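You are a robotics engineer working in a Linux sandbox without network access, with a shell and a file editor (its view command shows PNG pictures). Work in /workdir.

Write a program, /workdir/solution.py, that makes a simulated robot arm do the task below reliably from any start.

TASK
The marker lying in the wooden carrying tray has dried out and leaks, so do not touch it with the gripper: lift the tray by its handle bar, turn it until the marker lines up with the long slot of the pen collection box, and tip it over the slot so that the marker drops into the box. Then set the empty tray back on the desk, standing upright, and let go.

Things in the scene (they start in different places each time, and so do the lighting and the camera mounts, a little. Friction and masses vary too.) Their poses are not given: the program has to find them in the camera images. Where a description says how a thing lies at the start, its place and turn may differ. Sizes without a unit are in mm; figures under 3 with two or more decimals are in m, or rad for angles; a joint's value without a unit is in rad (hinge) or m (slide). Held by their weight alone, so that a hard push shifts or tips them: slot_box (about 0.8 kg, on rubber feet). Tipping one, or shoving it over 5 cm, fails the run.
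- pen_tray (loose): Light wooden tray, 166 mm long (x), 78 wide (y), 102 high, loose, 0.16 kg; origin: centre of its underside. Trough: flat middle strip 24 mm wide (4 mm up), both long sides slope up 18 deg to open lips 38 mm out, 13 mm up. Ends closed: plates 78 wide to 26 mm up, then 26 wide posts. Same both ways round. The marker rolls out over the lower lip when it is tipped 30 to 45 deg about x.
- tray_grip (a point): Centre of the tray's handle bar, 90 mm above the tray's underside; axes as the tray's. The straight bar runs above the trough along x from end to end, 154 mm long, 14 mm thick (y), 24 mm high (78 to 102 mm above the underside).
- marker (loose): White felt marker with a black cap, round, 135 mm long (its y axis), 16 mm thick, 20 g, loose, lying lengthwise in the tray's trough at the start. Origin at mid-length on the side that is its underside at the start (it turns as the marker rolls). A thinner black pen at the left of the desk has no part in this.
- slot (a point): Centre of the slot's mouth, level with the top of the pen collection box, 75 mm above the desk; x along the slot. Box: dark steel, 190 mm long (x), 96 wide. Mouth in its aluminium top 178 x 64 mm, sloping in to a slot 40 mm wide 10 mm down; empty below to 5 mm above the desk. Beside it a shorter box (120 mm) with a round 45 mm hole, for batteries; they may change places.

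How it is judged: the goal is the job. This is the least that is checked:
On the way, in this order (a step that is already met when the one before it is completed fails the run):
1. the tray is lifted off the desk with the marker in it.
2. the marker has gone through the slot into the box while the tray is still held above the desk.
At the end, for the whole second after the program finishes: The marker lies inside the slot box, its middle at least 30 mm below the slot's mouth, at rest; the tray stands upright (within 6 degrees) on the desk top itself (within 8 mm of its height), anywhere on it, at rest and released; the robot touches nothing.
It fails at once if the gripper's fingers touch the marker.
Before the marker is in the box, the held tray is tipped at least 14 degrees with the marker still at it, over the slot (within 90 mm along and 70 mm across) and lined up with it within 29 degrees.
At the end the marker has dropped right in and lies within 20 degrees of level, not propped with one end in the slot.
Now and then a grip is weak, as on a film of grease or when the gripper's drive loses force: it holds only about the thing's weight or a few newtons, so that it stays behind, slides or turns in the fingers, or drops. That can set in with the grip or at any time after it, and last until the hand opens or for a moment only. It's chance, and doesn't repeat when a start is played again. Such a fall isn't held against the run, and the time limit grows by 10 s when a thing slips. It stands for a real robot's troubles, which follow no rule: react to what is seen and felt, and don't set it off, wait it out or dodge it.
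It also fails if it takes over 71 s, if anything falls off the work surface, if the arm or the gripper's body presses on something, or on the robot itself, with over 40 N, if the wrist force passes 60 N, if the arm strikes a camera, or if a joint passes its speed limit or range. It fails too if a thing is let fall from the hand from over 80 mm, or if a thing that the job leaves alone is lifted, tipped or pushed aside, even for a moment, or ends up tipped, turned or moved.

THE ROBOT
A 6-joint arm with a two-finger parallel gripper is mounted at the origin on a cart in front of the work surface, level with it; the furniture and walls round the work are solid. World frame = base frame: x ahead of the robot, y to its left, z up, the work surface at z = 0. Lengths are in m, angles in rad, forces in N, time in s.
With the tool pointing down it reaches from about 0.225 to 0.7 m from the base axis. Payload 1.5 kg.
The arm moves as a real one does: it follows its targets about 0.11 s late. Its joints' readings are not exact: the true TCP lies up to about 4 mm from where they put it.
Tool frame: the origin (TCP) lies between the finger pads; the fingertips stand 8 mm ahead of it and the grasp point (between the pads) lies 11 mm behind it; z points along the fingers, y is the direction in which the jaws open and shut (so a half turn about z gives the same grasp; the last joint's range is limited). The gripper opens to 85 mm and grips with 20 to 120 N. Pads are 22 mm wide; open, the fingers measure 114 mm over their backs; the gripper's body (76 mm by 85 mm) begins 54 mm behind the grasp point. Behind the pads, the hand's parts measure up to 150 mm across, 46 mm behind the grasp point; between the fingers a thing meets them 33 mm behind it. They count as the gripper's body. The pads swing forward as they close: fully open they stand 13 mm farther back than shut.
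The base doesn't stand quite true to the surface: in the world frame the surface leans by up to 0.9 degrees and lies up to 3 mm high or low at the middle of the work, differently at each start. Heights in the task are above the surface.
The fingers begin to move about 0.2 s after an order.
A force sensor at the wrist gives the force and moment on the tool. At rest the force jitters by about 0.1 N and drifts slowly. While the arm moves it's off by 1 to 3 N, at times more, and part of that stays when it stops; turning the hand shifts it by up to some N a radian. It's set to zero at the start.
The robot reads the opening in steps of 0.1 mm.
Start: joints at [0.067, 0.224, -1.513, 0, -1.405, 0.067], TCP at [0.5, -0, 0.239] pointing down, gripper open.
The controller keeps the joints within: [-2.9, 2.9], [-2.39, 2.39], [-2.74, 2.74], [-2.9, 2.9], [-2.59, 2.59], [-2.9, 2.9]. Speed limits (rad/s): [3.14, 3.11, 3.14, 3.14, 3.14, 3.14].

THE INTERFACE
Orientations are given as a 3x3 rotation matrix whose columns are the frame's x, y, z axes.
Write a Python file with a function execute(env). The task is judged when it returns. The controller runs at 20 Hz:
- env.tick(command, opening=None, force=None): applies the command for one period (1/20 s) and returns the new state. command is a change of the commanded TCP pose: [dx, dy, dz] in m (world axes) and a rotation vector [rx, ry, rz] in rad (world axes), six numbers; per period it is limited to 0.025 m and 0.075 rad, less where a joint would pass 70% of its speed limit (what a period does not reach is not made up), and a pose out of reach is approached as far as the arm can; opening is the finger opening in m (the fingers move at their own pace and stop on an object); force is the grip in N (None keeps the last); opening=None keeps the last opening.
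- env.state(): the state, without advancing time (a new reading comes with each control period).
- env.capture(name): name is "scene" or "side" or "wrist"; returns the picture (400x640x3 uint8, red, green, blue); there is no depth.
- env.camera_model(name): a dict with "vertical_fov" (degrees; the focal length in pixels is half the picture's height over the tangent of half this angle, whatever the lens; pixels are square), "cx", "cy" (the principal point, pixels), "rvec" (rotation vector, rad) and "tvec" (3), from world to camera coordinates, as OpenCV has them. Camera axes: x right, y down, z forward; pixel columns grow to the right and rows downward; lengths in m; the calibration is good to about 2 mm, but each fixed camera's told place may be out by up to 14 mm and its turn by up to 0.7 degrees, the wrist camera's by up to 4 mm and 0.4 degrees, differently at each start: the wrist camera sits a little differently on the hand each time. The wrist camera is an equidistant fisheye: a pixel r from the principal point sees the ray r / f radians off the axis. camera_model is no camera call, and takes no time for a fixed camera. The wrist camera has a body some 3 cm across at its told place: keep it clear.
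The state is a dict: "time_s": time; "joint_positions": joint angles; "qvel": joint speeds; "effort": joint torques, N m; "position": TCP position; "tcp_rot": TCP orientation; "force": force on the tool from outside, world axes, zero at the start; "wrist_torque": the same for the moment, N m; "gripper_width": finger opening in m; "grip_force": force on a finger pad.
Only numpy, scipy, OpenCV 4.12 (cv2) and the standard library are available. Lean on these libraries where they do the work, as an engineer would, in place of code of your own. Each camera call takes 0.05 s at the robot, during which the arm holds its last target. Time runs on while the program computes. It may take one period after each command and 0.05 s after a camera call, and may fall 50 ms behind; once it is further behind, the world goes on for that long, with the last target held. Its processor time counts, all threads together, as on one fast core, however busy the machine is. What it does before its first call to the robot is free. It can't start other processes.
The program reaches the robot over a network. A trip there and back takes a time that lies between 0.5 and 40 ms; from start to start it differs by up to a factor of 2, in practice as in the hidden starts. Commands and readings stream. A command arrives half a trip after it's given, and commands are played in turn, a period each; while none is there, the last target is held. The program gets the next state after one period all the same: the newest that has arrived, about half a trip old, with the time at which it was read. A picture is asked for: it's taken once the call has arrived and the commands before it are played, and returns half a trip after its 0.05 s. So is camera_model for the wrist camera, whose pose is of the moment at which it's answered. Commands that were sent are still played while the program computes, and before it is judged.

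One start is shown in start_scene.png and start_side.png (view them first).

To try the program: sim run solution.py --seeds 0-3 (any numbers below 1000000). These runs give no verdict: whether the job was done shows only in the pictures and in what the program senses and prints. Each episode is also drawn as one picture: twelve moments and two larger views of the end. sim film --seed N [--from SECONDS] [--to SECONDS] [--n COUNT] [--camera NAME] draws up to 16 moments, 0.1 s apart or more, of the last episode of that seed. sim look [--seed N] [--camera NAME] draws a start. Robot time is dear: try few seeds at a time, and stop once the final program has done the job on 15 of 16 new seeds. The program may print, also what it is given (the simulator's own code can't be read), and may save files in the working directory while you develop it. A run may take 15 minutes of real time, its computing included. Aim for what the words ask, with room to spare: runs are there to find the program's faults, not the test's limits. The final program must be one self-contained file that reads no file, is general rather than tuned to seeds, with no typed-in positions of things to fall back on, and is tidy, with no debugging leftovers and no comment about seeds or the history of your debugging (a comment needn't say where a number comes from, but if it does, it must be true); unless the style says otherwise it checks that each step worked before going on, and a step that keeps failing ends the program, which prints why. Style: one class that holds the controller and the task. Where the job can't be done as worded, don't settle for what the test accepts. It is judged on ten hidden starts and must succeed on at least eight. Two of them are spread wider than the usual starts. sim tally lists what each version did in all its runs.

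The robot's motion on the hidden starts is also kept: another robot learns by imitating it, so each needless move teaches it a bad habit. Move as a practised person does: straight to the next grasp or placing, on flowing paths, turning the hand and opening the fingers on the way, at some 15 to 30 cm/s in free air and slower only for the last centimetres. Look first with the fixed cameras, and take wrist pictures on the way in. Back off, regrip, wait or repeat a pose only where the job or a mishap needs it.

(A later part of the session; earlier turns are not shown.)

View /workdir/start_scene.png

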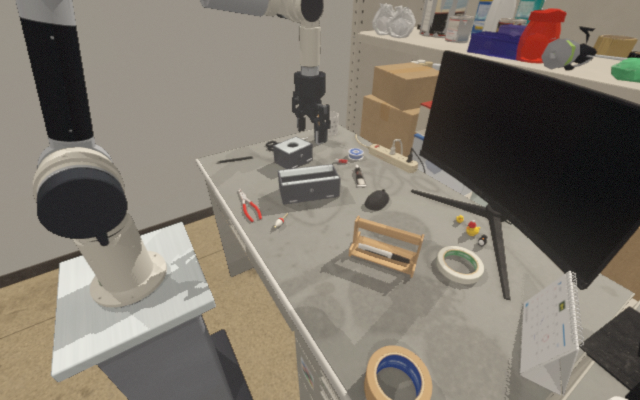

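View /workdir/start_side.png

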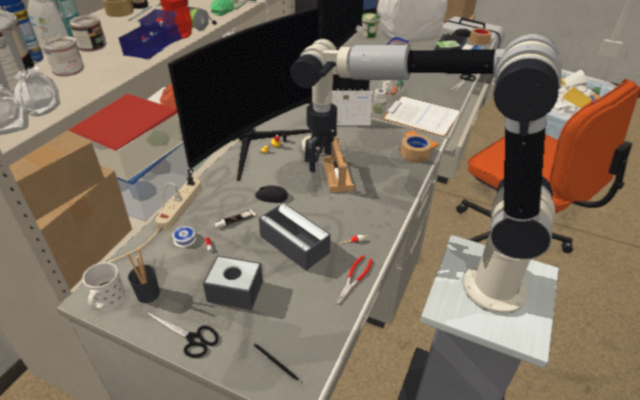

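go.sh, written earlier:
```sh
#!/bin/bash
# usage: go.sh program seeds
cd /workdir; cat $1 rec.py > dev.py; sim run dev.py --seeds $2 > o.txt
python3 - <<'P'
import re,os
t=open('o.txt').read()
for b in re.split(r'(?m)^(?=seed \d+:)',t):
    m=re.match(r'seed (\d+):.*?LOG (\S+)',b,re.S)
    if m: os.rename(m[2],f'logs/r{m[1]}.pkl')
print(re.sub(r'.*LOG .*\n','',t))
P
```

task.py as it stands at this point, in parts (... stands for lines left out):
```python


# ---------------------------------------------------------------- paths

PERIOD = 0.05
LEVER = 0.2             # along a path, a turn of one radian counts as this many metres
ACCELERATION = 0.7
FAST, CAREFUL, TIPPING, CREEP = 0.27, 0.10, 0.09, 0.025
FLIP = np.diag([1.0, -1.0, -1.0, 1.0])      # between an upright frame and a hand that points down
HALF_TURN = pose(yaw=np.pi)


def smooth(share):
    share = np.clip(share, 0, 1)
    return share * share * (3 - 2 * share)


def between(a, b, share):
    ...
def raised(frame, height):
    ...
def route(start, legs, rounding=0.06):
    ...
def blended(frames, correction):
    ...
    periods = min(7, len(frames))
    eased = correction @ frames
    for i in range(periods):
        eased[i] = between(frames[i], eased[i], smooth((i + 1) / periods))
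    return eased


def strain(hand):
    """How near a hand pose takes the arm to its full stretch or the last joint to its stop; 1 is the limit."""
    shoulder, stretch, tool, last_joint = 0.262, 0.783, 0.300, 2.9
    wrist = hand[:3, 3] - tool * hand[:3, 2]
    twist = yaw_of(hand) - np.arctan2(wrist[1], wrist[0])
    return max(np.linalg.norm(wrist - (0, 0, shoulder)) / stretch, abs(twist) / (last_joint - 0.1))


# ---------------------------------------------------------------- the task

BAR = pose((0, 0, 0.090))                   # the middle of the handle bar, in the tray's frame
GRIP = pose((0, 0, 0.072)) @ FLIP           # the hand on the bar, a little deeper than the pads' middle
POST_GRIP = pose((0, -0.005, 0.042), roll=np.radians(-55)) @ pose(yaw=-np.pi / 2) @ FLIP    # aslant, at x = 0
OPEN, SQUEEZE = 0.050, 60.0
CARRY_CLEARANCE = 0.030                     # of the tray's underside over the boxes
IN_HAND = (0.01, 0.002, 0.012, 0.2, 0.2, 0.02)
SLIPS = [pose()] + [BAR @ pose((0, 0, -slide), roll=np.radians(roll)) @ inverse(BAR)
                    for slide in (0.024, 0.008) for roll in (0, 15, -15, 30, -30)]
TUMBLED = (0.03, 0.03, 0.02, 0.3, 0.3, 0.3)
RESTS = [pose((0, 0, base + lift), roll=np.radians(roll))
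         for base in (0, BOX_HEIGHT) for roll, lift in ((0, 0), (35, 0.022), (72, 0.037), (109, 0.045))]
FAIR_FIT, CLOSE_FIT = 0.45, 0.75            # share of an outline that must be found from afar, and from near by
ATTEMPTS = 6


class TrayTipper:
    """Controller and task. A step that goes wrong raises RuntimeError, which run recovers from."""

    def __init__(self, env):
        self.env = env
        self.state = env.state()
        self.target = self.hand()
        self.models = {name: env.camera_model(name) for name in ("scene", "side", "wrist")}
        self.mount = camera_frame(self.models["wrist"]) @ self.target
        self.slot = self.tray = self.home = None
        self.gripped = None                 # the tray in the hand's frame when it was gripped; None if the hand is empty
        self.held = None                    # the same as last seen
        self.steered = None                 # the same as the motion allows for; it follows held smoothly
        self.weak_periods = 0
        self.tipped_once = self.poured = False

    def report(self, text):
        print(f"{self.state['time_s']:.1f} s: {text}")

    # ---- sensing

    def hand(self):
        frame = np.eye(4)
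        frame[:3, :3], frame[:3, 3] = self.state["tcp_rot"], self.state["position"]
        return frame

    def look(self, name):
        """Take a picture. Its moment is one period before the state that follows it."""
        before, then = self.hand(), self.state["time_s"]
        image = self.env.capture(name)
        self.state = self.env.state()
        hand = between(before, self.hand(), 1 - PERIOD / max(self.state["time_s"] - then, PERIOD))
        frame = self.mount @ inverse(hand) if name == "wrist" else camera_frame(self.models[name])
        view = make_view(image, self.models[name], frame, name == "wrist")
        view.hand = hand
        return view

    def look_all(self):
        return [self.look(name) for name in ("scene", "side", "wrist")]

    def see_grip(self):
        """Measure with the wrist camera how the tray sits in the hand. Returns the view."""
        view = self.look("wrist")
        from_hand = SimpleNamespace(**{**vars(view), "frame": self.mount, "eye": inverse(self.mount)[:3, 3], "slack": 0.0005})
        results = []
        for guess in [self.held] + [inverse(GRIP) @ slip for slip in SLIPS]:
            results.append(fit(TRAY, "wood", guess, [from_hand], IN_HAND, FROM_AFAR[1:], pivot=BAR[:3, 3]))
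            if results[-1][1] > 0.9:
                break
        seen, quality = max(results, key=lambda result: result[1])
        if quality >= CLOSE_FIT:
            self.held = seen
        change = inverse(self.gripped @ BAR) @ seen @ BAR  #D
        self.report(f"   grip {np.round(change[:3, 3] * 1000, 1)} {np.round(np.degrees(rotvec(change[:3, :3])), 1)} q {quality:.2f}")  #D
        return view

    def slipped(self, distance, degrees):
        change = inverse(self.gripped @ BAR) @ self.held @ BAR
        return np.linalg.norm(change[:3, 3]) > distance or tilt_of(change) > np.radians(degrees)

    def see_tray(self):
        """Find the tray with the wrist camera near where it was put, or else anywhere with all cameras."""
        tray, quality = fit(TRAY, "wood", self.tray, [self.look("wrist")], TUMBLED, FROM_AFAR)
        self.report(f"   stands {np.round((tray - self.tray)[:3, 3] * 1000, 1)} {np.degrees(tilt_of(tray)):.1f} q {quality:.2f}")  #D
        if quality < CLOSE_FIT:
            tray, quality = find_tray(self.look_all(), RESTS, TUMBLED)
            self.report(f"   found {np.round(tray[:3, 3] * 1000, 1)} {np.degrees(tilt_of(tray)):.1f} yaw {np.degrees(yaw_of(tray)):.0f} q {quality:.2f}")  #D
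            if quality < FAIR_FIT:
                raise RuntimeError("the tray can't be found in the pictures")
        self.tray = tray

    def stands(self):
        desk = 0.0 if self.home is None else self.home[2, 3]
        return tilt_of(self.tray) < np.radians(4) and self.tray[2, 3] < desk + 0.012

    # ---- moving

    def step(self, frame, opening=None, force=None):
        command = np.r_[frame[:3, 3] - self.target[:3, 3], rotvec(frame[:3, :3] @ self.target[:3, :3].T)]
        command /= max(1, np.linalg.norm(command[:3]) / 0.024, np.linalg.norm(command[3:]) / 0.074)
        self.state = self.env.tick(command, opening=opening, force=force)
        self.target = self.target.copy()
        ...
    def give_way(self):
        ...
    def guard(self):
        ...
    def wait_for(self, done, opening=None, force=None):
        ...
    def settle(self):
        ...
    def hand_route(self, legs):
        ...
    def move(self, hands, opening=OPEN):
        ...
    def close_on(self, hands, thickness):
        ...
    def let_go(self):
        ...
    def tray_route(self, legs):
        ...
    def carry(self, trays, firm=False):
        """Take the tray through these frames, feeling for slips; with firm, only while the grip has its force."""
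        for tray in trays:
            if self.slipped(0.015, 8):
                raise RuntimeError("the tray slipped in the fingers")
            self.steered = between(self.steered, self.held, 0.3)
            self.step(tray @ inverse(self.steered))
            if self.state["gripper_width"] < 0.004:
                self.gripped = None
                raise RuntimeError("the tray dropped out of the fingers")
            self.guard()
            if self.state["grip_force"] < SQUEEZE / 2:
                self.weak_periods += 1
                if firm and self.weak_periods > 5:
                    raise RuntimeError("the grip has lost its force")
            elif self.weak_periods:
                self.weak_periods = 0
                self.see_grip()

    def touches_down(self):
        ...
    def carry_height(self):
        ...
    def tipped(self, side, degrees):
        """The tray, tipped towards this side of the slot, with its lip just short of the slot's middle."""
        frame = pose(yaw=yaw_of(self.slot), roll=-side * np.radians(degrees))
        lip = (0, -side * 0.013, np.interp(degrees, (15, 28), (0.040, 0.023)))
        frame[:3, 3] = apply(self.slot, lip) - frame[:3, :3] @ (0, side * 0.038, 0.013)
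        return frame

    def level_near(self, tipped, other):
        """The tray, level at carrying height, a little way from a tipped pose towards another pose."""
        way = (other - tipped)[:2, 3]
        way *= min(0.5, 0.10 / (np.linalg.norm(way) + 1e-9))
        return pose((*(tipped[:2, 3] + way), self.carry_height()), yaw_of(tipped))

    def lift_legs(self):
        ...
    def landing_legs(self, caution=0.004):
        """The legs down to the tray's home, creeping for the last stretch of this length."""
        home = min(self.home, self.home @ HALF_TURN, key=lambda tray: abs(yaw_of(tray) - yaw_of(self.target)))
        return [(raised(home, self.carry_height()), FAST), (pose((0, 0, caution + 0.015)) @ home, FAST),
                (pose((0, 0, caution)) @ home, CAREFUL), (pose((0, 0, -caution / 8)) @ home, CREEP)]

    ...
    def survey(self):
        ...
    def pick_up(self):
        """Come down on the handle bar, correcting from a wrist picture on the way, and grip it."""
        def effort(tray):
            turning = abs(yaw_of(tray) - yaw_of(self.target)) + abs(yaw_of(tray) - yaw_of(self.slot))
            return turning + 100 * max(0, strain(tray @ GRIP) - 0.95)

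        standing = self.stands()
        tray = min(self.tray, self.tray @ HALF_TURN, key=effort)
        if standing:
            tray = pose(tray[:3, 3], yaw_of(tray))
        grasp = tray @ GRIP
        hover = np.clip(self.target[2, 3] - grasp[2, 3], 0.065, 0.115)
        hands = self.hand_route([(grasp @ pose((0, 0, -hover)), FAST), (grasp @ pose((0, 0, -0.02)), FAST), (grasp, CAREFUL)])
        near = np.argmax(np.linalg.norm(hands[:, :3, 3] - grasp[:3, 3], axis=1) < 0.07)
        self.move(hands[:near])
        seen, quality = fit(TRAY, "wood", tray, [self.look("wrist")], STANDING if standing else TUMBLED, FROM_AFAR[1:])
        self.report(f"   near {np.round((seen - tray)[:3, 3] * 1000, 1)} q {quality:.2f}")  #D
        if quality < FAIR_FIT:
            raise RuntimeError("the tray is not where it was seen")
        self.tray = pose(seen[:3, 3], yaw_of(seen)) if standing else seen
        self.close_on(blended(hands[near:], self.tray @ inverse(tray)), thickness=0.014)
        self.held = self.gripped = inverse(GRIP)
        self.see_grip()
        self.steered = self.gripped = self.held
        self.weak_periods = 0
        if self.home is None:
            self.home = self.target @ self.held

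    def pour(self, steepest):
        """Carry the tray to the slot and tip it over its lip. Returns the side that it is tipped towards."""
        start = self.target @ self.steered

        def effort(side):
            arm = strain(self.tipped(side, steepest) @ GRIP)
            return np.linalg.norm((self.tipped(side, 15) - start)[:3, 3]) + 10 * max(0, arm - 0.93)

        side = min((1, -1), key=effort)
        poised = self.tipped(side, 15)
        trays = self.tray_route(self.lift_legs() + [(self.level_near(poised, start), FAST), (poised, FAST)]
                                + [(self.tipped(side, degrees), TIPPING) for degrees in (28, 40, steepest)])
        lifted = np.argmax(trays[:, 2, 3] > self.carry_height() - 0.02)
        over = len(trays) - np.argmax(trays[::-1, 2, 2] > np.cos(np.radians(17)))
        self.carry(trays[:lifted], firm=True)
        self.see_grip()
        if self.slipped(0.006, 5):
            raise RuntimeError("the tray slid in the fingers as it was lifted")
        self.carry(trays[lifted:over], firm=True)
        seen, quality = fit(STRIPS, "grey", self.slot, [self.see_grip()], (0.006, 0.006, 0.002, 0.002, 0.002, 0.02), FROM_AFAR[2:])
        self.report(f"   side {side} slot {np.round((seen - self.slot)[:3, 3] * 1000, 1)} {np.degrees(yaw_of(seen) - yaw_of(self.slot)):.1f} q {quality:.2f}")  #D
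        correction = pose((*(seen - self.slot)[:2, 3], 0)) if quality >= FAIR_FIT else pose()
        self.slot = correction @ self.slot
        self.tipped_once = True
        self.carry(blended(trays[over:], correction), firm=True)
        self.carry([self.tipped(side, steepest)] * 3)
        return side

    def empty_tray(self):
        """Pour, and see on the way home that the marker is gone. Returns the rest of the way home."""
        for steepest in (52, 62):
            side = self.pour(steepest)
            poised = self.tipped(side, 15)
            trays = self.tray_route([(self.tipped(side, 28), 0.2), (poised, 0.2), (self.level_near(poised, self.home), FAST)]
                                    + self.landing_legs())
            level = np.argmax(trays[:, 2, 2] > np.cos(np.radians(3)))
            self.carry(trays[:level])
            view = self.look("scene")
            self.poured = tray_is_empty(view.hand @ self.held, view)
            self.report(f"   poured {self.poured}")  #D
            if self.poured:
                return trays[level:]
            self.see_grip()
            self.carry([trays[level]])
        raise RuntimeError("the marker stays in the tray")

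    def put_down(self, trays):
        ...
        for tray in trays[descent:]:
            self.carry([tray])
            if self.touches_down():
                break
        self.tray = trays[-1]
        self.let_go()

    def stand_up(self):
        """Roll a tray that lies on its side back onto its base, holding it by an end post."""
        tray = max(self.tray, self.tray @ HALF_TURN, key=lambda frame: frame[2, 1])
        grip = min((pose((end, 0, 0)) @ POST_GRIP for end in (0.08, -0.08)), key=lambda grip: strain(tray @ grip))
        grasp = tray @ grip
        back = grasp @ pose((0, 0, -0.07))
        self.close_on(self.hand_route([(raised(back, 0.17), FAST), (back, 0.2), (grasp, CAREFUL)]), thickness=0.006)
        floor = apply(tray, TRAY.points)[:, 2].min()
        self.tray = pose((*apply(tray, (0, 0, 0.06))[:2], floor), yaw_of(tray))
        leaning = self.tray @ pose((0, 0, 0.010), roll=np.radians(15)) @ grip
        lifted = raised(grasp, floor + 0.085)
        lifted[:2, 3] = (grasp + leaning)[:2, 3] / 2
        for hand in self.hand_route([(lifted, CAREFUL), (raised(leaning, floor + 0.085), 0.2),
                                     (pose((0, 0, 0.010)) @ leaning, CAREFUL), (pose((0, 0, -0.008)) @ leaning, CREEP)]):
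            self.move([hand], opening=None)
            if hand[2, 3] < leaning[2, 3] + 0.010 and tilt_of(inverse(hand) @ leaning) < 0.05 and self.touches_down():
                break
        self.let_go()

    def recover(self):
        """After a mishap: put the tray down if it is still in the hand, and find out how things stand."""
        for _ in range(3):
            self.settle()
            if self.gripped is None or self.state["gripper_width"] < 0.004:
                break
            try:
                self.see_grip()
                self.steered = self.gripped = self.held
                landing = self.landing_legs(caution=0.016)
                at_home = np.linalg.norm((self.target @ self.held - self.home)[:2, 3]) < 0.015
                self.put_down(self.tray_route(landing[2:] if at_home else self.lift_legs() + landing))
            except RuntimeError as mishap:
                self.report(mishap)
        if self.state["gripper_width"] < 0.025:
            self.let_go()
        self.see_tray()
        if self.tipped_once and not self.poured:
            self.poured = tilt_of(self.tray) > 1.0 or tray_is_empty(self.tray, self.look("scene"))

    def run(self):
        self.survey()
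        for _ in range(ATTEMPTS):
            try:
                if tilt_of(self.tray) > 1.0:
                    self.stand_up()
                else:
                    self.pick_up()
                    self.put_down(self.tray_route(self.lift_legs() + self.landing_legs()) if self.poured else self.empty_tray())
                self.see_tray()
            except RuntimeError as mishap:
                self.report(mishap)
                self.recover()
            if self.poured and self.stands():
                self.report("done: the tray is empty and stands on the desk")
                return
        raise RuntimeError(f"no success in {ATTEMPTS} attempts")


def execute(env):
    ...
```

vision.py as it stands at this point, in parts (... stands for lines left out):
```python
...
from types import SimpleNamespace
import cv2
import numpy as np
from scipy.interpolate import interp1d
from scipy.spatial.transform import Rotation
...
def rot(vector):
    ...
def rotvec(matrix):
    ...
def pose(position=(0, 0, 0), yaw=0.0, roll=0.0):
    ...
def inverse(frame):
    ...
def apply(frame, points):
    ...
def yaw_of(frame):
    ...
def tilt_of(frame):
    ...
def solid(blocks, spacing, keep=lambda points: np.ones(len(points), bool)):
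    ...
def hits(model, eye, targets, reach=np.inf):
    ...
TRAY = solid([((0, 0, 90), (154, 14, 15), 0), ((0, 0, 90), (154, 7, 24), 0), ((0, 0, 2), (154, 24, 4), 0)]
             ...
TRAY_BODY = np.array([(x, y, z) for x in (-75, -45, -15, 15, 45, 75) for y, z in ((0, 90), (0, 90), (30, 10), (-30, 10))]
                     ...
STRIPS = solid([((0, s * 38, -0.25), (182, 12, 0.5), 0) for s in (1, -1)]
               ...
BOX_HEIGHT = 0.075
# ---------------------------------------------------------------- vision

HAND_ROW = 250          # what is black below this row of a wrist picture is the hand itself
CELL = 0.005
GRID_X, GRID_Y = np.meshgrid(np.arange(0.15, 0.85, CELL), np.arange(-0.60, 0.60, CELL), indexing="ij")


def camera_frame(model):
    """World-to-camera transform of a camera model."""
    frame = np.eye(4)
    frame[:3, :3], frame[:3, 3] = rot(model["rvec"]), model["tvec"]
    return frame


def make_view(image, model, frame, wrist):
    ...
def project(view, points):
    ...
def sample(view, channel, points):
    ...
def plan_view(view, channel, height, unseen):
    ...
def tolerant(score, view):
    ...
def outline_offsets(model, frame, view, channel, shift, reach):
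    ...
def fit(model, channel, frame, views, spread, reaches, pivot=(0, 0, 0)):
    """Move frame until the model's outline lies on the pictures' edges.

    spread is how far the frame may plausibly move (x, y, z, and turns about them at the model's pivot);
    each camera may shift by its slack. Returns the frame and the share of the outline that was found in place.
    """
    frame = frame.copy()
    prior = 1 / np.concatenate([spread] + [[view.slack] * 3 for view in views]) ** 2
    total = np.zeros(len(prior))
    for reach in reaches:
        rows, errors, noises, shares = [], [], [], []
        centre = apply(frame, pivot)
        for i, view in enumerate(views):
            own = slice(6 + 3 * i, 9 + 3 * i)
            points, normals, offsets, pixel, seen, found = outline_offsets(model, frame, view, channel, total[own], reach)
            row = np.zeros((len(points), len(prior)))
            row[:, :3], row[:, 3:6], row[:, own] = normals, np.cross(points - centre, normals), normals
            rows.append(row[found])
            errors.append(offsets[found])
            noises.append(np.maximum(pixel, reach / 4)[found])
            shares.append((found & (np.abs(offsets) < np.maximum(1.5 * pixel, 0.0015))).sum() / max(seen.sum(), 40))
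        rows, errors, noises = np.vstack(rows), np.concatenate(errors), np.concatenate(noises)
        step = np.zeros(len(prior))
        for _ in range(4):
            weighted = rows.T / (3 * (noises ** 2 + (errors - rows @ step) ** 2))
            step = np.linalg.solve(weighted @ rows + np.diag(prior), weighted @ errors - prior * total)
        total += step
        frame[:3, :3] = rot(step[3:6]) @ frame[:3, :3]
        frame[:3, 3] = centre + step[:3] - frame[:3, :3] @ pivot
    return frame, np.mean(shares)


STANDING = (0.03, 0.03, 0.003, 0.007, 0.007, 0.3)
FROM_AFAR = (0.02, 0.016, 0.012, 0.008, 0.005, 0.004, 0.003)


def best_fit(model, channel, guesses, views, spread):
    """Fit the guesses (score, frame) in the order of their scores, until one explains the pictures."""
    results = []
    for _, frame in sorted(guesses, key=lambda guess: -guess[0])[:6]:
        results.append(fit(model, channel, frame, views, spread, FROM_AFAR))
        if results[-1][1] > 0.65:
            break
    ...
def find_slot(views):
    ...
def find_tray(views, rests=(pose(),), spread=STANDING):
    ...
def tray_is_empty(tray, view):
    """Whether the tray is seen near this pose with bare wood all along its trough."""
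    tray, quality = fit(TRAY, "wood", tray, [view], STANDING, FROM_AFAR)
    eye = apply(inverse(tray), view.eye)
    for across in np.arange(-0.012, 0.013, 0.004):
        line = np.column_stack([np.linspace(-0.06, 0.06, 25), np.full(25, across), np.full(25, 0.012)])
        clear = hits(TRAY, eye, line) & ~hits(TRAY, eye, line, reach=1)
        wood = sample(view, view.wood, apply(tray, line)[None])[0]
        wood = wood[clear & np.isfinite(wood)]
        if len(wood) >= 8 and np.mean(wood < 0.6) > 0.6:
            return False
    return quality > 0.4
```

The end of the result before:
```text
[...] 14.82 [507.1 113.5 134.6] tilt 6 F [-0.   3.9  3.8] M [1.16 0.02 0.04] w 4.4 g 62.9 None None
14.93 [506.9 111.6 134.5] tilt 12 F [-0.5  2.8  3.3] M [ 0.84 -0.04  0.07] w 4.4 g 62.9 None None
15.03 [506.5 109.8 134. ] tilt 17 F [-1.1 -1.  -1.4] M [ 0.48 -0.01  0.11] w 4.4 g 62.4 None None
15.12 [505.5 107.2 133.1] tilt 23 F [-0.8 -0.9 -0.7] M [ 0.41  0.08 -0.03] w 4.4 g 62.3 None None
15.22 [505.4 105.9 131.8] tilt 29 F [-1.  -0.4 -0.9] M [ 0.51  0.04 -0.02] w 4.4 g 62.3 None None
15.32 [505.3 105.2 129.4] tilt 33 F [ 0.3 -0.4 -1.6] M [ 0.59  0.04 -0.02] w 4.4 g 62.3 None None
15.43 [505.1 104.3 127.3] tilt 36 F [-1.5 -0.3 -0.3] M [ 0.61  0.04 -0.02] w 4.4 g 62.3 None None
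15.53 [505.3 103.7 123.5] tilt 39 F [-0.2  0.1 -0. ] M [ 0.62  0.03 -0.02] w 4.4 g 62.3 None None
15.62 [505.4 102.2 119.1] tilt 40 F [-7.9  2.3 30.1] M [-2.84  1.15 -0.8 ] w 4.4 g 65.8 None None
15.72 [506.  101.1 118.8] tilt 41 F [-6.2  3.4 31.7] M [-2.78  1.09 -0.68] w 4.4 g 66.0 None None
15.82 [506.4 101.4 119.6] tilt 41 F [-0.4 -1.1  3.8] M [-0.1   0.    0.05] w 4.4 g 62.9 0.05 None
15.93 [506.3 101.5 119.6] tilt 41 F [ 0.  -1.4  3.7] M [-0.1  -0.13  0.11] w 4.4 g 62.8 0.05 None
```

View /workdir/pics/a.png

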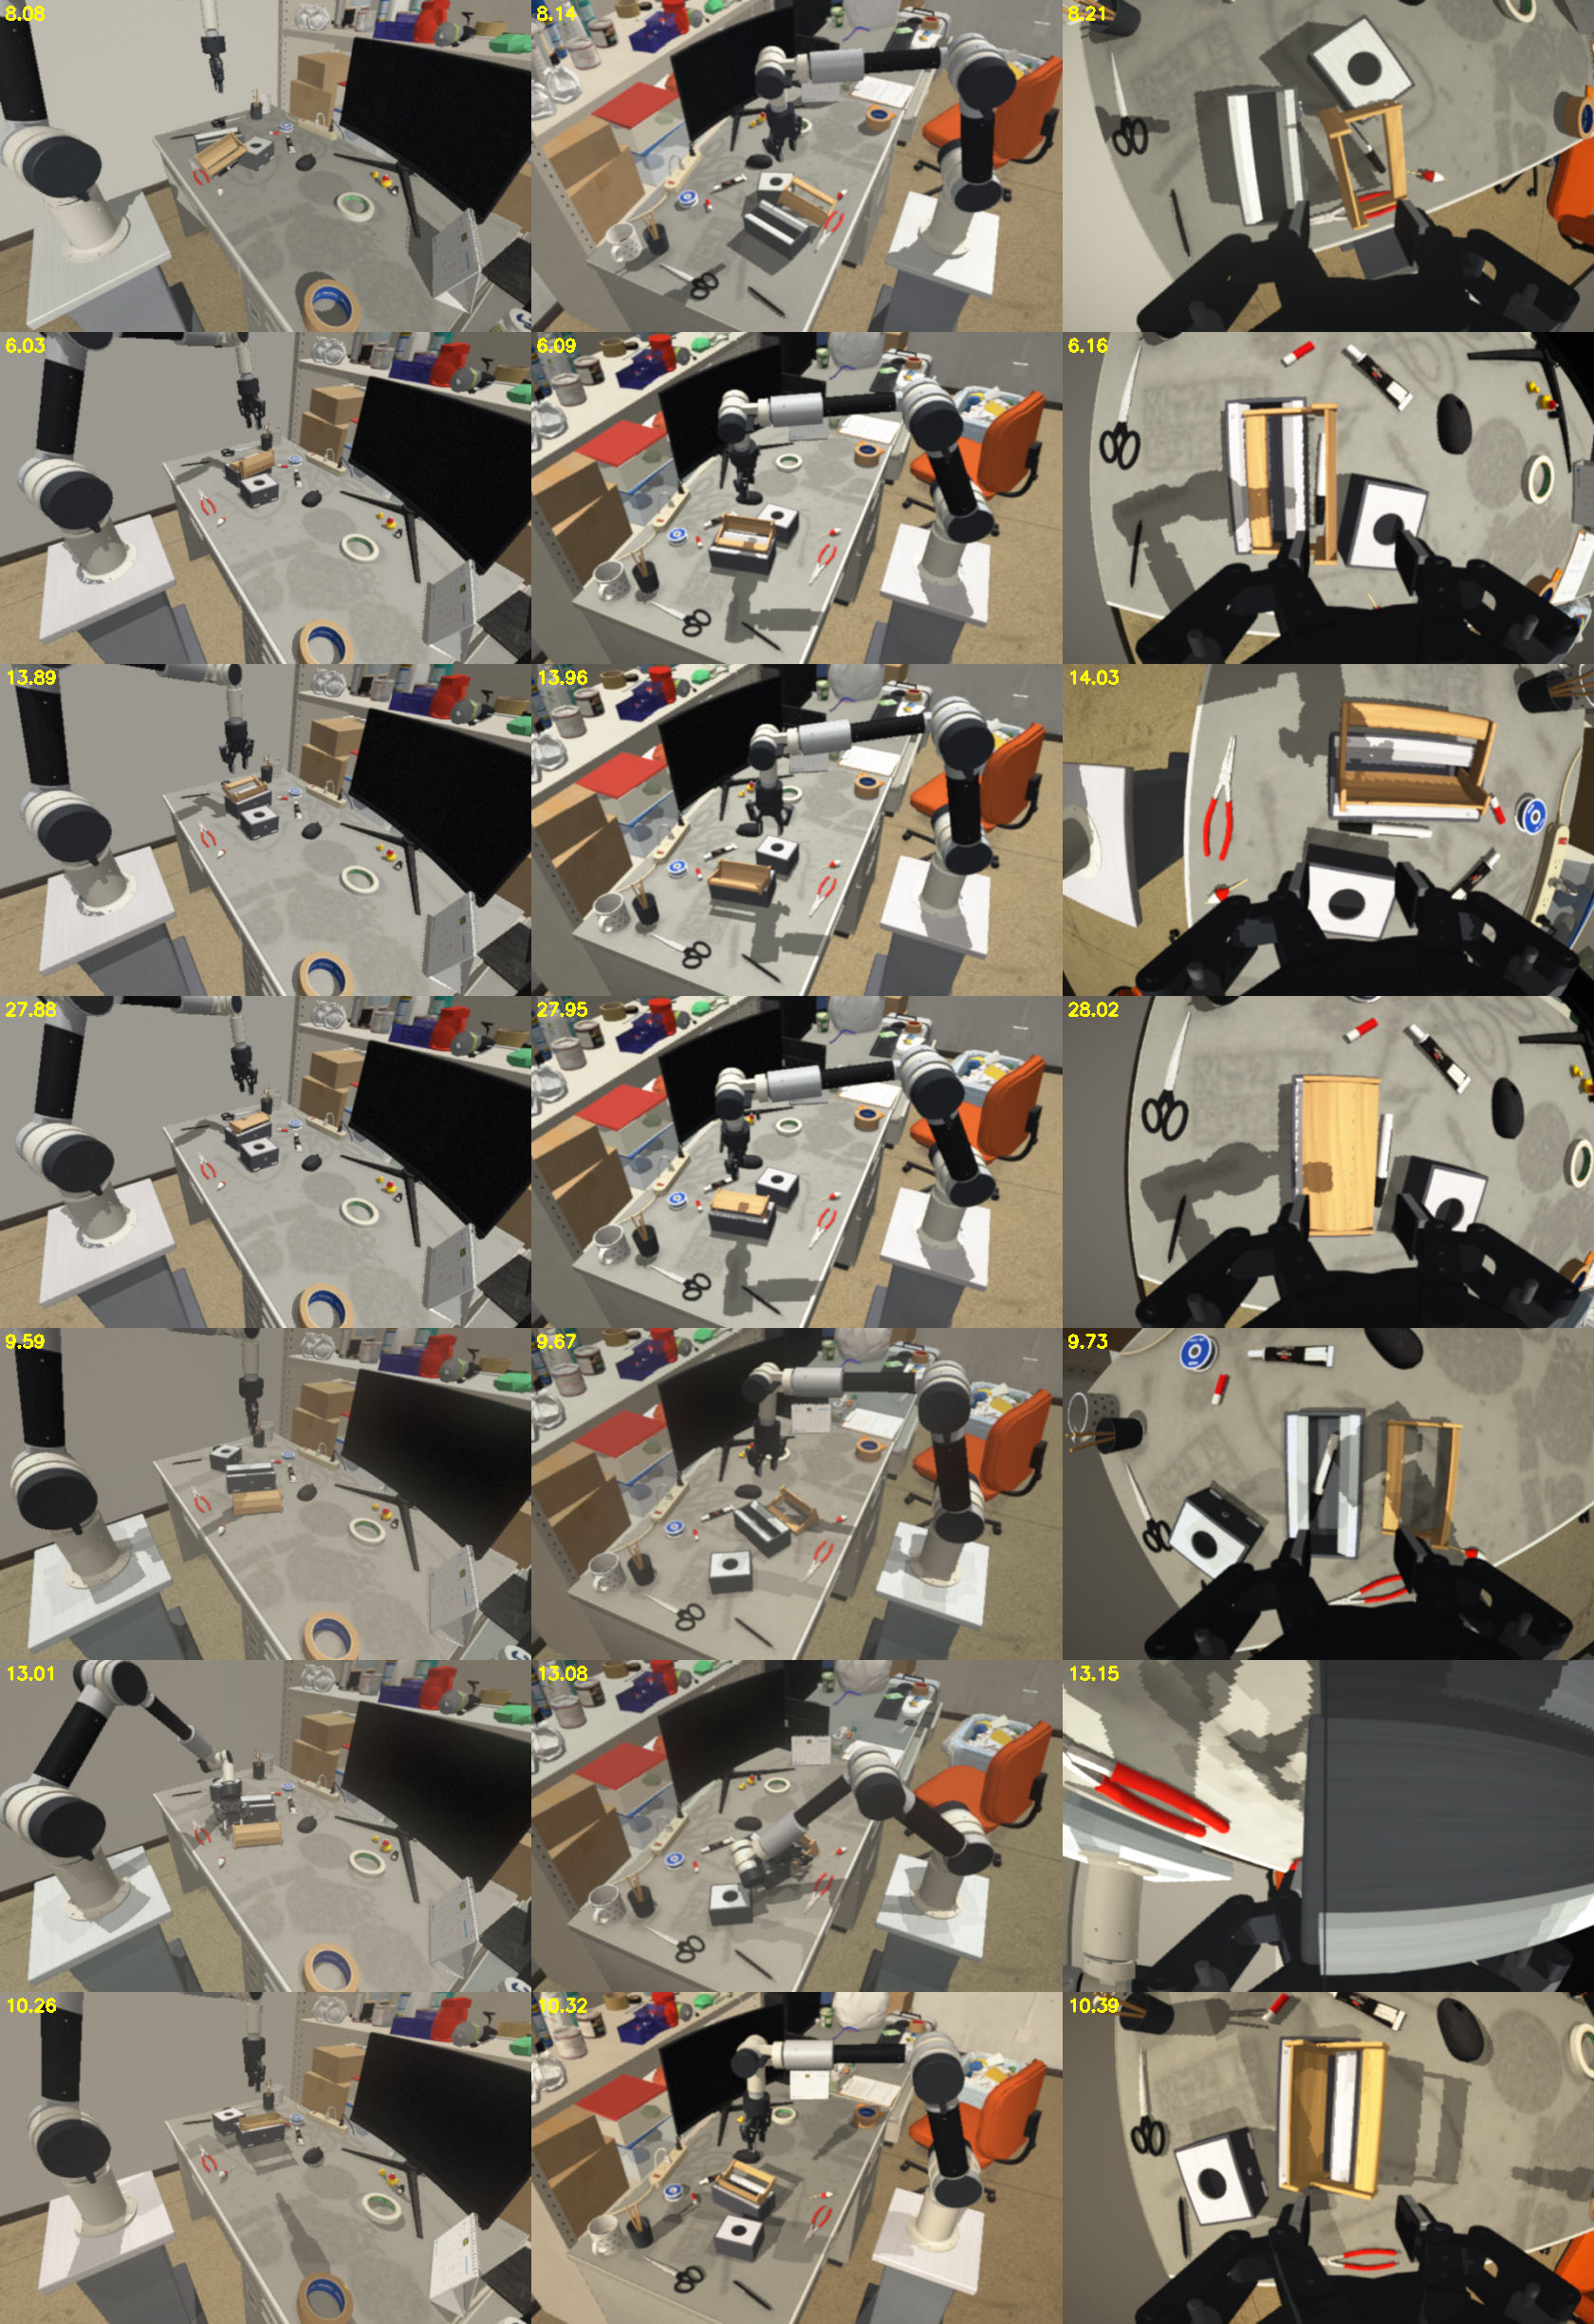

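```bash
cd /workdir; python3 - <<'E'
s=open('task.py').read()
s=s.replace('''POST_GRIP = pose((0, -0.005, 0.042), roll=np.radians(-55)) @ pose(yaw=-np.pi / 2) @ FLIP    # aslant, at x = 0''',
'''POST_GRIPS = [pose((end, -0.007, 0.045), roll=np.radians(-75)) @ pose(yaw=-np.pi / 2) @ FLIP
              for end in (0.080, -0.080)]   # the hand on an end post, from the tray's side''')
a=s.index('    def stand_up(');b=s.index('    def run(')
s=s[:a]+'''    def stand_up(self):
        """Take a tray that lies on its side by an end post, and lean it at its home so that it settles upright."""
        tray = max(self.tray, self.tray @ HALF_TURN, key=lambda frame: frame[2, 1])
        grip = min(POST_GRIPS, key=lambda grip: strain(tray @ grip))
        grasp = tray @ grip
        back = grasp @ pose((0, 0, -0.08))
        self.close_on(self.hand_route([(raised(back, 0.17), FAST), (back, 0.2), (grasp, CAREFUL)]), thickness=0.006)
        self.tray = pose(self.home[:3, 3], yaw_of(tray))
        leaning = self.tray @ pose((0, 0, 0.017), roll=np.radians(25)) @ grip
        height = self.carry_height() + 0.07
        hands = self.hand_route([(raised(grasp, height), 0.2), (raised(leaning, height), FAST),
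                                 (pose((0, 0, 0.015)) @ leaning, 0.2), (pose((0, 0, -0.010)) @ leaning, CREEP)])
        descent = np.argmax(np.linalg.norm(hands[:, :3, 3] - leaning[:3, 3], axis=1) < 0.02)
        self.move(hands[:descent], opening=None)
        for hand in hands[descent:]:
            self.step(hand)
            if self.touches_down():
                break
        self.let_go()

    def return_slipped_tray(self):
        """Put the tray, if it is still in the hand, back at its home. Returns whether that was done."""
        for _ in range(3):
            self.settle()
            if self.gripped is None or self.state["gripper_width"] < EMPTY_WIDTH:
                break
            try:
                self.see_grip()
                self.steered = self.gripped = self.held
                landing = self.landing_legs(caution=0.016)
                at_home = np.linalg.norm((self.target @ self.held - self.home)[:2, 3]) < 0.015
                self.put_down(self.tray_route(landing[2:] if at_home else self.lift_legs() + landing))
                return True
            except RuntimeError as mishap:
                self.report(mishap)
        return False

    def recover(self):
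        """After a mishap: free the hand, and find out where the tray is and whether it still has the marker."""
        if not self.return_slipped_tray():
            self.let_go()
        self.see_tray()
        if not self.poured and (self.lies() or tray_is_empty(self.tray, self.look("scene"))):
            if not self.tipped_once:
                raise RuntimeError("the marker has fallen out of the tray, and must not be touched")
            self.poured = True

'''+s[b:]
s=s.replace("if tilt_of(self.tray) > 1.0:","if self.lies():")
s=s.replace('''    # ---- moving
''','''    def lies(self):
        return tilt_of(self.tray) > np.radians(57)

    # ---- moving
''')
s=s.replace('self.state["gripper_width"] < 0.004','self.state["gripper_width"] < EMPTY_WIDTH')
s=s.replace("OPEN, SQUEEZE = 0.050, 60.0","OPEN, EMPTY_WIDTH, SQUEEZE = 0.050, 0.004, 60.0")
s=s.replace('''            self.see_grip()
            self.carry([trays[level]])
''','')
s=s.replace('''        seen, quality = fit(STRIPS, "grey", self.slot, [self.see_grip()], (0.006, 0.006, 0.002, 0.002, 0.002, 0.02), FROM_AFAR[2:])''',
'''        seen, quality = fit(STRIPS, "grey", self.slot, [self.see_grip()], KNOWN, FROM_AFAR[2:])''')
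s=s.replace('''IN_HAND = (0.01, 0.002, 0.012, 0.2, 0.2, 0.02)
''','').replace('''TUMBLED = (0.03, 0.03, 0.02, 0.3, 0.3, 0.3)
''','')
s=s.replace('''SLIPS = [''','''# Ways in which the tray may have slipped in the fingers, and in which it may rest after a fall.
SLIPS = [''')
s=s.replace("(0, BOX_HEIGHT) for roll, lift in ((0, 0), (35, 0.022), (72, 0.037), (109, 0.045))","(0, 0.04, BOX_HEIGHT) for roll, lift in ((0, 0), (35, 0.022), (72, 0.037), (109, 0.045))")
s=s.replace('''        self.tipped_once = True
        self.carry(blended(trays[over:], correction), firm=True)
''','''        trays = blended(trays[over:], correction)
        rolling = np.argmax(trays[:, 2, 2] < np.cos(np.radians(25)))
        self.carry(trays[:rolling], firm=True)
        self.tipped_once = True
        self.carry(trays[rolling:], firm=True)
''')
open('task.py','w').write(s)
s=open('vision.py').read()
s=s.replace('''STANDING = (0.03, 0.03, 0.003, 0.007, 0.007, 0.3)
FROM_AFAR = (0.02, 0.016, 0.012, 0.008, 0.005, 0.004, 0.003)


''','')
s=s.replace('''

def camera_frame(''','''# How far a fit may move a guess: along x, y, z and about them.
STANDING = (0.03, 0.03, 0.003, 0.007, 0.007, 0.3)
TUMBLED = (0.03, 0.03, 0.02, 0.3, 0.3, 0.3)
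KNOWN = (0.008, 0.008, 0.002, 0.002, 0.002, 0.02)
IN_HAND = (0.01, 0.002, 0.012, 0.2, 0.2, 0.02)
FROM_AFAR = (0.02, 0.016, 0.012, 0.008, 0.005, 0.004, 0.003)    # how far each round of a fit looks for edges
FAIR_FIT, CLOSE_FIT = 0.45, 0.75        # share of an outline that must be found: in any view, and close up


def camera_frame(''')
s=s.replace("rows, errors, noises, shares = [], [], [], []","rows, errors, noises, in_place, visible = [], [], [], 0, 0")
s=s.replace('''            shares.append((found & (np.abs(offsets) < np.maximum(1.5 * pixel, 0.0015))).sum() / max(seen.sum(), 40))
''','''            in_place += np.sum(found & (np.abs(offsets) < np.maximum(1.5 * pixel, 0.0015)))
            visible += seen.sum()
''').replace("return frame, np.mean(shares)","return frame, in_place / max(visible, 40 * len(views))")
s=s.replace("quality > 0.4","quality >= FAIR_FIT")
open('vision.py','w').write(s)
s=open('task.py').read()
import re
s=re.sub(r"FAIR_FIT, CLOSE_FIT = .*\n","",s);open('task.py','w').write(s)
E
cat vision.py task.py > cur.py
cat > sweep.py <<'E'
from cur import *
import itertools
Z,Y=np.array([0,0,1.]),np.array([0,1.,0]);AX=[Z,Y,-Y,Z,-Y,Z]
OFF=[[0,0,.1308],[0,.0042,.1308],[0,.0042,.3574],[0,.0042,.2127],[0,-.0229,.2127],[0,-.0229,.1502],[0,0,.1502]]
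def fk(q):
    R=np.eye(3);p=np.array(OFF[0],float);J=[]
    for i in range(6):
        J.append((R@AX[i],p.copy()));R=R@rot(AX[i]*q[i]);p=p+R@OFF[i+1]
    return p,R@np.diag([-1,-1,1.])
def ik(q,H):
    for _ in range(3):
        p,R=fk(q);e=np.r_[H[:3,3]-p,cv2.Rodrigues(H[:3,:3]@R.T)[0].ravel()]
        if np.abs(e).max()<2e-4:break
        J=np.array([np.r_[(a:=fk(q+1e-5*d))[0]-p,rotvec(a[1]@R.T)]/1e-5 for d in np.eye(6)]).T
        q=q+np.linalg.solve(J.T@J+1e-6*np.eye(6),J.T@e)
    return q,np.abs(e).max()
rng=np.random.default_rng(0)
class S(TrayTipper):
    def __init__(s): pass
for n in range(60):
    s=S();s.slot=pose((rng.uniform(.38,.66),rng.uniform(-.08,.35),.075),np.radians(rng.uniform(-50,50)))
    while 1:
        T=pose((rng.uniform(.34,.68),rng.uniform(-.48,-.1),0),rng.uniform(-1.57,1.57))
        if np.hypot(*T[:2,3])<.73:break
    s.target=pose((.5,0,.239))@FLIP
    T=min(T,T@HALF_TURN,key=lambda t:abs(yaw_of(t))+abs(yaw_of(t)-yaw_of(s.slot))+100*max(0,strain(t@GRIP)-.95));g=T@GRIP
    H=list(s.hand_route([(g@pose((0,0,-.115)),FAST),(g,FAST)]));s.target=g;s.steered=inverse(GRIP)
    side=min((1,-1),key=lambda d:np.linalg.norm((s.tipped(d,15)-T)[:3,3])+10*max(0,strain(s.tipped(d,52)@GRIP)-.93));P=s.tipped(side,15)
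    H+=list(s.tray_route(s.lift_legs()+[(s.level_near(P,T),FAST),(P,FAST)]+[(s.tipped(side,d),TIPPING) for d in(28,40,52)])@GRIP)
    s.target=H[-1];s.home=T
    H+=list(s.tray_route([(s.tipped(side,28),.2),(P,.2),(s.level_near(P,T),FAST)]+s.landing_legs())@GRIP)
    Q=[np.array([0.067,0.224,-1.513,0,-1.405,0.067])]
    for h in H:Q.append(ik(Q[-1],h)[0])
    Q=np.array(Q);v=np.abs(np.diff(Q,axis=0)).max(0)/.05/3.14
    flip=np.abs(H[-1]-g).max()>.01
    if v.max()>.55 or np.abs(Q[:,4]).min()<.4 or np.abs(Q[:,5]).max()>2.7 or flip: print(s.slot[:2,3].round(2),round(np.degrees(yaw_of(s.slot))),T[:2,3].round(2),round(np.degrees(yaw_of(T))),side,v.round(2),np.abs(Q[:,4]).min().round(2),np.abs(Q).max(0).round(2),'strain %.2f'%max(map(strain,H)),flip)
E
OMP_NUM_THREADS=1 python3 sweep.py
```

```text
[0.56 0.04] -46 [ 0.35 -0.17] -106 -1 [0.22 0.13 0.25 0.54 0.23 0.61] 0.83 [0.37 0.33 2.08 1.14 1.4  1.47] strain 0.73 False
[0.45 0.3 ] -44 [ 0.45 -0.42] -9 -1 [0.18 0.22 0.35 1.03 0.43 1.1 ] 0.31 [0.7  0.69 2.24 1.19 1.4  1.36] strain 0.83 False
[0.6  0.02] -45 [ 0.48 -0.4 ] -74 -1 [0.2  0.13 0.26 0.51 0.24 0.56] 0.88 [0.65 0.71 1.79 1.11 1.4  0.77] strain 0.83 False
[0.4  0.28] -43 [ 0.46 -0.32] -96 -1 [0.18 0.23 0.34 0.97 0.41 1.05] 0.31 [0.66 0.52 2.38 1.12 1.4  1.38] strain 0.75 False
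[0.49 0.31] -46 [ 0.62 -0.32] 59 -1 [0.14 0.22 0.38 1.04 0.46 1.1 ] 0.29 [0.6  0.92 2.11 1.19 1.49 1.67] strain 0.92 True
[ 0.53 -0.04] 48 [ 0.53 -0.48] 49 1 [0.24 0.19 0.34 0.64 0.26 0.7 ] 0.74 [0.68 0.99 2.27 1.33 1.54 1.54] strain 0.94 False
[0.59 0.31] -37 [ 0.37 -0.45] 66 -1 [0.17 0.21 0.4  0.74 0.42 0.78] 0.55 [0.84 0.67 1.78 1.15 1.4  1.99] strain 0.87 True
[0.56 0.13] -34 [ 0.57 -0.36] 38 -1 [0.21 0.15 0.25 0.51 0.23 0.57] 0.87 [0.51 0.84 1.88 1.12 1.44 1.18] strain 0.89 False
[0.5 0.3] -41 [ 0.58 -0.18] 54 -1 [0.17 0.21 0.36 0.92 0.42 0.99] 0.42 [0.56 0.66 2.09 1.23 1.4  1.96] strain 0.81 True
[0.47 0.26] -27 [ 0.46 -0.32] 7 -1 [0.23 0.16 0.27 0.62 0.27 0.7 ] 0.72 [0.55 0.54 2.08 1.18 1.4  0.95] strain 0.76 False
[0.52 0.31] -41 [ 0.58 -0.36] -58 -1 [0.16 0.21 0.37 0.91 0.43 0.98] 0.41 [0.56 0.86 2.04 1.22 1.45 1.24] strain 0.90 False
```

```bash
cd /workdir; python3 - <<'E'
s=open('task.py').read()
a=s.index('def strain(');b=s.index('# ---------------------------------------------------------------- the task')
s=s[:a]+'''def strain(hand):
    """How near a hand pose takes the arm to its full stretch or the last joint to its stop; 1 is the limit."""
    wrist = hand[:3, 3] - TOOL_LENGTH * hand[:3, 2] - SHOULDER
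    twist = yaw_of(hand) - np.arctan2(wrist[1], wrist[0])
    return max(np.linalg.norm(wrist) / (UPPER_ARM + FOREARM), abs(twist) / 2.8)


def turning_speed(hand, wanted):
    """The wanted speed for turning the hand, or less where it comes nearly in line with the forearm."""
    wrist = hand[:3, 3] - TOOL_LENGTH * hand[:3, 2] - SHOULDER
    span = np.linalg.norm(wrist)
    dip = np.arccos(min(1, (span ** 2 + FOREARM ** 2 - UPPER_ARM ** 2) / (2 * span * FOREARM)))
    forearm = rot([0, 0, np.arctan2(wrist[1], wrist[0])]) @ rot([0, dip - np.arcsin(wrist[2] / span), 0])[:, 0]
    return float(np.clip(1.4 * LEVER * np.linalg.norm(np.cross(forearm, hand[:3, 2])), CREEP, wanted))


'''+s[b:]
s=s.replace("HALF_TURN = pose(yaw=np.pi)\n","HALF_TURN = pose(yaw=np.pi)\nSHOULDER, UPPER_ARM, FOREARM, TOOL_LENGTH = np.array([0, 0, 0.262]), 0.357, 0.425, 0.300\n")
s=s.replace("FAST, CAREFUL, TIPPING, CREEP = 0.27, 0.10, 0.09, 0.025","FAST, STEADY, CAREFUL, TIPPING, CREEP = 0.27, 0.20, 0.10, 0.09, 0.025")
s=s.replace('''                                + [(self.tipped(side, degrees), TIPPING) for degrees in (28, 40, steepest)])''',
'''                                + [self.tipping_leg(side, degrees, degrees, TIPPING) for degrees in (28, 40, steepest)])''')
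s=s.replace('''            poised = self.tipped(side, 15)
            trays = self.tray_route([(self.tipped(side, 28), 0.2), (poised, 0.2), (self.level_near(poised, self.home), FAST)]
                                    + self.landing_legs())
''','''            legs = [self.tipping_leg(side, degrees, before, STEADY) for degrees, before in ((40, steepest), (28, 40), (15, 28))]
            trays = self.tray_route(legs + [(self.level_near(legs[-1][0], self.home), FAST)] + self.landing_legs())
''')
s=s.replace('''    def level_near(''','''    def tipping_leg(self, side, degrees, steepest, speed):
        return self.tipped(side, degrees), turning_speed(self.tipped(side, steepest) @ GRIP, speed)

    def handiest(self, tray, *onward):
        """Of the tray's two like frames, the one that needs the least turning from here and to the onward frames."""
        def effort(frame):
            turning = sum(abs(yaw_of(frame) - yaw_of(other)) for other in (self.target, *onward))
            return turning + 100 * max(0, strain(frame @ GRIP) - 0.95)

        return min(tray, tray @ HALF_TURN, key=effort)

    def level_near(''')
s=s.replace('''        def effort(tray):
            turning = abs(yaw_of(tray) - yaw_of(self.target)) + abs(yaw_of(tray) - yaw_of(self.slot))
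            return turning + 100 * max(0, strain(tray @ GRIP) - 0.95)

''','').replace("tray = min(self.tray, self.tray @ HALF_TURN, key=effort)","tray = self.handiest(self.tray, self.slot)")
s=s.replace("home = min(self.home, self.home @ HALF_TURN, key=lambda tray: abs(yaw_of(tray) - yaw_of(self.target)))","home = self.handiest(self.home)")
s=s.replace(", 0.2)",", STEADY)")
open('task.py','w').write(s)
s=open('sweep.py').read()
s=s.replace("[(s.tipped(side,d),TIPPING) for d in(28,40,52)]","[s.tipping_leg(side,d,d,TIPPING) for d in(28,40,52)]").replace("[(s.tipped(side,28),.2),(P,.2),(s.level_near(P,T),FAST)]","[s.tipping_leg(side,a,b,STEADY) for a,b in((40,52),(28,40),(15,28))]+[(s.level_near(P,T),FAST)]").replace(" or flip:",":")
open('sweep.py','w').write(s)
E
cat vision.py task.py > cur.py; grep -n STEADY cur.py; OMP_NUM_THREADS=1 python3 sweep.py; ./go.sh cur.py 100-105
```

```text
284:FAST, STEADY, CAREFUL, TIPPING, CREEP = 0.27, 0.20, 0.10, 0.09, 0.025
665:            legs = [self.tipping_leg(side, degrees, before, STEADY) for degrees, before in ((40, steepest), (28, 40), (15, 28))]
694:        self.close_on(self.hand_route([(raised(back, 0.17), FAST), (back, STEADY), (grasp, CAREFUL)]), thickness=0.006)
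698:        hands = self.hand_route([(raised(grasp, height), STEADY), (raised(leaning, height), FAST),
699:                                 (pose((0, 0, 0.015)) @ leaning, STEADY), (pose((0, 0, -0.010)) @ leaning, CREEP)])
[0.56 0.04] -46 [ 0.35 -0.17] -106 -1 [0.22 0.13 0.26 0.54 0.24 0.6 ] 0.83 [0.37 0.33 2.08 1.14 1.4  1.47] strain 0.73 False
[0.45 0.3 ] -44 [ 0.45 -0.42] -9 -1 [0.18 0.19 0.31 0.64 0.38 0.69] 0.31 [0.7  0.69 2.24 1.19 1.4  1.36] strain 0.83 False
[0.6  0.02] -45 [ 0.48 -0.4 ] -74 -1 [0.2  0.12 0.26 0.51 0.25 0.55] 0.88 [0.65 0.71 1.79 1.11 1.4  0.77] strain 0.84 False
[0.4  0.28] -43 [ 0.46 -0.32] -96 -1 [0.18 0.19 0.3  0.63 0.36 0.7 ] 0.31 [0.66 0.52 2.38 1.12 1.4  1.38] strain 0.75 False
[0.49 0.31] -46 [ 0.62 -0.32] 59 -1 [0.14 0.19 0.34 0.63 0.41 0.68] 0.29 [0.6  0.92 2.11 1.19 1.49 1.67] strain 0.92 True
[ 0.53 -0.04] 48 [ 0.53 -0.48] 49 1 [0.24 0.19 0.34 0.64 0.27 0.69] 0.74 [0.68 0.99 2.27 1.33 1.54 1.54] strain 0.95 False
[0.59 0.31] -37 [ 0.37 -0.45] 66 -1 [0.17 0.2  0.38 0.59 0.41 0.62] 0.55 [0.84 0.67 1.78 1.15 1.4  1.99] strain 0.87 True
[0.56 0.13] -34 [ 0.57 -0.36] 38 -1 [0.21 0.15 0.25 0.51 0.24 0.57] 0.87 [0.51 0.84 1.88 1.12 1.44 1.18] strain 0.89 False
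[0.5 0.3] -41 [ 0.58 -0.18] 54 -1 [0.13 0.19 0.33 0.64 0.4  0.7 ] 0.42 [0.56 0.66 2.09 1.23 1.4  1.96] strain 0.81 True
[0.47 0.26] -27 [ 0.46 -0.32] 7 -1 [0.22 0.15 0.27 0.58 0.28 0.67] 0.72 [0.55 0.54 2.08 1.18 1.4  0.95] strain 0.76 False
[0.52 0.31] -41 [ 0.58 -0.36] -58 -1 [0.15 0.19 0.35 0.63 0.41 0.69] 0.41 [0.56 0.86 2.04 1.22 1.45 1.24] strain 0.90 False
seed 100: ran (12.83 s, 0.19 s of it while the program computed)
  peaks (forces smoothed over 0.04 s; joint_speed as a share of its limit): {'wrist_N': 6.62, 'joint_speed': 0.29}
  printed:
    1.9 s:    near [ 2.2  3.2 -1.2] q 1.00
    3.1 s:    grip [-0.7  0.5 -1.5] [-0.7  0.5 -0. ] q 1.00
    3.7 s:    grip [-0.1  0.1 -0.1] [ 0.1 -0.2 -0. ] q 1.00
    5.4 s:    grip [ 0.1 -0.  -1.7] [ 0.  -0.1 -0. ] q 1.00
    5.4 s:    side 1 slot [-1.1 -1.2 -1.3] -0.1 q 0.98
    8.3 s:    poured True
    9.0 s:    grip [-0.1  0.4 -3.3] [ 0.1  0.1 -0.1] q 0.95
    9.6 s:    grip [-0.1  0.2 -3.8] [ 0.3  0.2 -0.1] q 1.00
    11.5 s:    stands [ 0.6 -0.3  2. ] 0.8 q 1.00
    11.5 s: done: the tray is empty and stands on the desk
seed 101: ran (13.27 s, 0.2 s of it while the program computed)
  peaks (forces smoothed over 0.04 s; joint_speed as a share of its limit): {'wrist_N': 3.39, 'joint_speed': 0.29}
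  printed:
    1.9 s:    near [-0.8  1.4  0. ] q 1.00
    3.0 s:    grip [-0.2 -0.2 -0.5] [-0.2 -0.4  0.3] q 1.00
    3.6 s:    grip [ 0.  -0.  -0.1] [0.1 0.  0. ] q 1.00
    5.7 s:    grip [ 0.2 -0.1 -0.8] [-0.   0.2  0.1] q 1.00
    5.7 s:    side 1 slot [ 0.6 -3.1 -1.4] -0.1 q 0.96
    8.5 s:    poured True
    10.0 s:    grip [ 0.  -0.1 -0.2] [0.2 0.  0.1] q 1.00
    12.0 s:    stands [0.5 0.5 1.1] 0.6 q 0.99
    12.0 s: done: the tray is empty and stands on the desk
seed 102: ran (12.46 s, 0.19 s of it while the program computed)
  peaks (forces smoothed over 0.04 s; joint_speed as a share of its limit): {'wrist_N': 6.96, 'joint_speed': 0.37}
  printed:
    2.1 s:    near [ 1.1  0.5 -3.3] q 0.99
    3.2 s:    grip [-0.6  0.7 -4.8] [ 0.1 -0.2  0.3] q 1.00
    3.9 s:    grip [-0.   0.1 -0.3] [-0.3 -0.1  0. ] q 1.00
    5.3 s:    grip [ 0.2  0.1 -1.7] [-0.4  0.1 -0. ] q 1.00
    5.3 s:    side 1 slot [ 0.3 -0.2 -1.9] -0.1 q 0.93
    8.2 s:    poured True
    9.2 s:    grip [ 0.   0.1 -0.3] [-0.4 -0.   0. ] q 0.98
    11.2 s:    stands [0.6 0.1 1.4] 0.6 q 0.99
    11.2 s: done: the tray is empty and stands on the desk
seed 103: ran (14.17 s, 0.18 s of it while the program computed)
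  peaks (forces smoothed over 0.04 s; joint_speed as a share of its limit): {'wrist_N': 6.21, 'joint_speed': 0.27}
  printed:
    2.3 s:    near [ 2.5 -2.2 -2.1] q 0.91
    3.4 s:    grip [-0.8 -1.4 -3.1] [-0.  -0.1  0. ] q 1.00
    4.0 s:    grip [ 0.  -0.3 -0.6] [ 0.   0.  -0.1] q 1.00
    6.3 s:    grip [ 0.1 -0.4 -1.5] [-0.1  0.1 -0. ] q 0.98
    6.3 s:    side 1 slot [ 0.2 -3.2 -1.4] -0.1 q 0.99
    9.2 s:    poured True
    10.9 s:    grip [ 0.  -0.4 -0.8] [-0.1  0.  -0.1] q 1.00
    12.9 s:    stands [0.2 0.2 1.3] 0.4 q 1.00
    12.9 s: done: the tray is empty and stands on the desk
seed 104: ran (15.01 s, 0.18 s of it while the program computed)
  peaks (forces smoothed over 0.04 s; joint_speed as a share of its limit): {'wrist_N': 3.08, 'joint_speed': 0.36}
  printed:
    2.1 s:    near [ 3.4  2.3 -1.2] q 1.00
    3.3 s:    grip [-0.2  1.  -1.6] [-0.3  0.8  0.2] q 1.00
    3.9 s:    grip [ 0.   0.2 -0.3] [-0.1 -0.  -0.1] q 1.00
    6.6 s:    grip [-0.   0.  -0.5] [-0.  -0.2  0.1] q 1.00
    6.6 s:    side -1 slot [-0.8 -2.6 -0. ] 0.1 q 0.94
    9.5 s:    poured True
    11.8 s:    grip [-0.   0.2 -0.3] [-0.1 -0.  -0.1] q 0.98
    13.7 s:    stands [ 0.5 -0.   1.1] 0.7 q 1.00
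    13.7 s: done: the tray is empty and stands on the desk
seed 105: ran (11.73 s, 0.17 s of it while the program computed)
  peaks (forces smoothed over 0.04 s; joint_speed as a share of its limit): {'wrist_N': 5.13, 'joint_speed': 0.32}
  printed:
    1.5 s:    near [-1.4  1.6 -0.3] q 0.99
    2.7 s:    grip [ 0.2 -2.8 -1.3] [-0.6  0.6  0.1] q 1.00
    3.2 s:    grip [ 0.  -0.8 -0.2] [ 0.5 -0.   0.2] q 1.00
    4.7 s:    grip [ 0.1 -1.  -0.4] [0.5 0.  0.3] q 1.00
    4.7 s:    side 1 slot [ 1.2 -0.7 -0.6] 0.1 q 1.00
    7.5 s:    poured True
    8.5 s:    grip [ 0.  -1.1 -0.4] [ 0.8 -0.   0.3] q 1.00
    10.4 s:    stands [0.7 0.2 2.3] 0.6 q 0.99
    10.4 s: done: the tray is empty and stands on the desk
seed 100 drawn, picture: /workdir/pics/film_58_100.png
seed 101 drawn, picture: /workdir/pics/film_58_101.png
seed 102 drawn, picture: /workdir/pics/film_58_102.png
seed 103 drawn, picture: /workdir/pics/film_58_103.png
seed 104 drawn, picture: /workdir/pics/film_58_104.png
seed 105 drawn, picture: /workdir/pics/film_58_105.png
6 run
```

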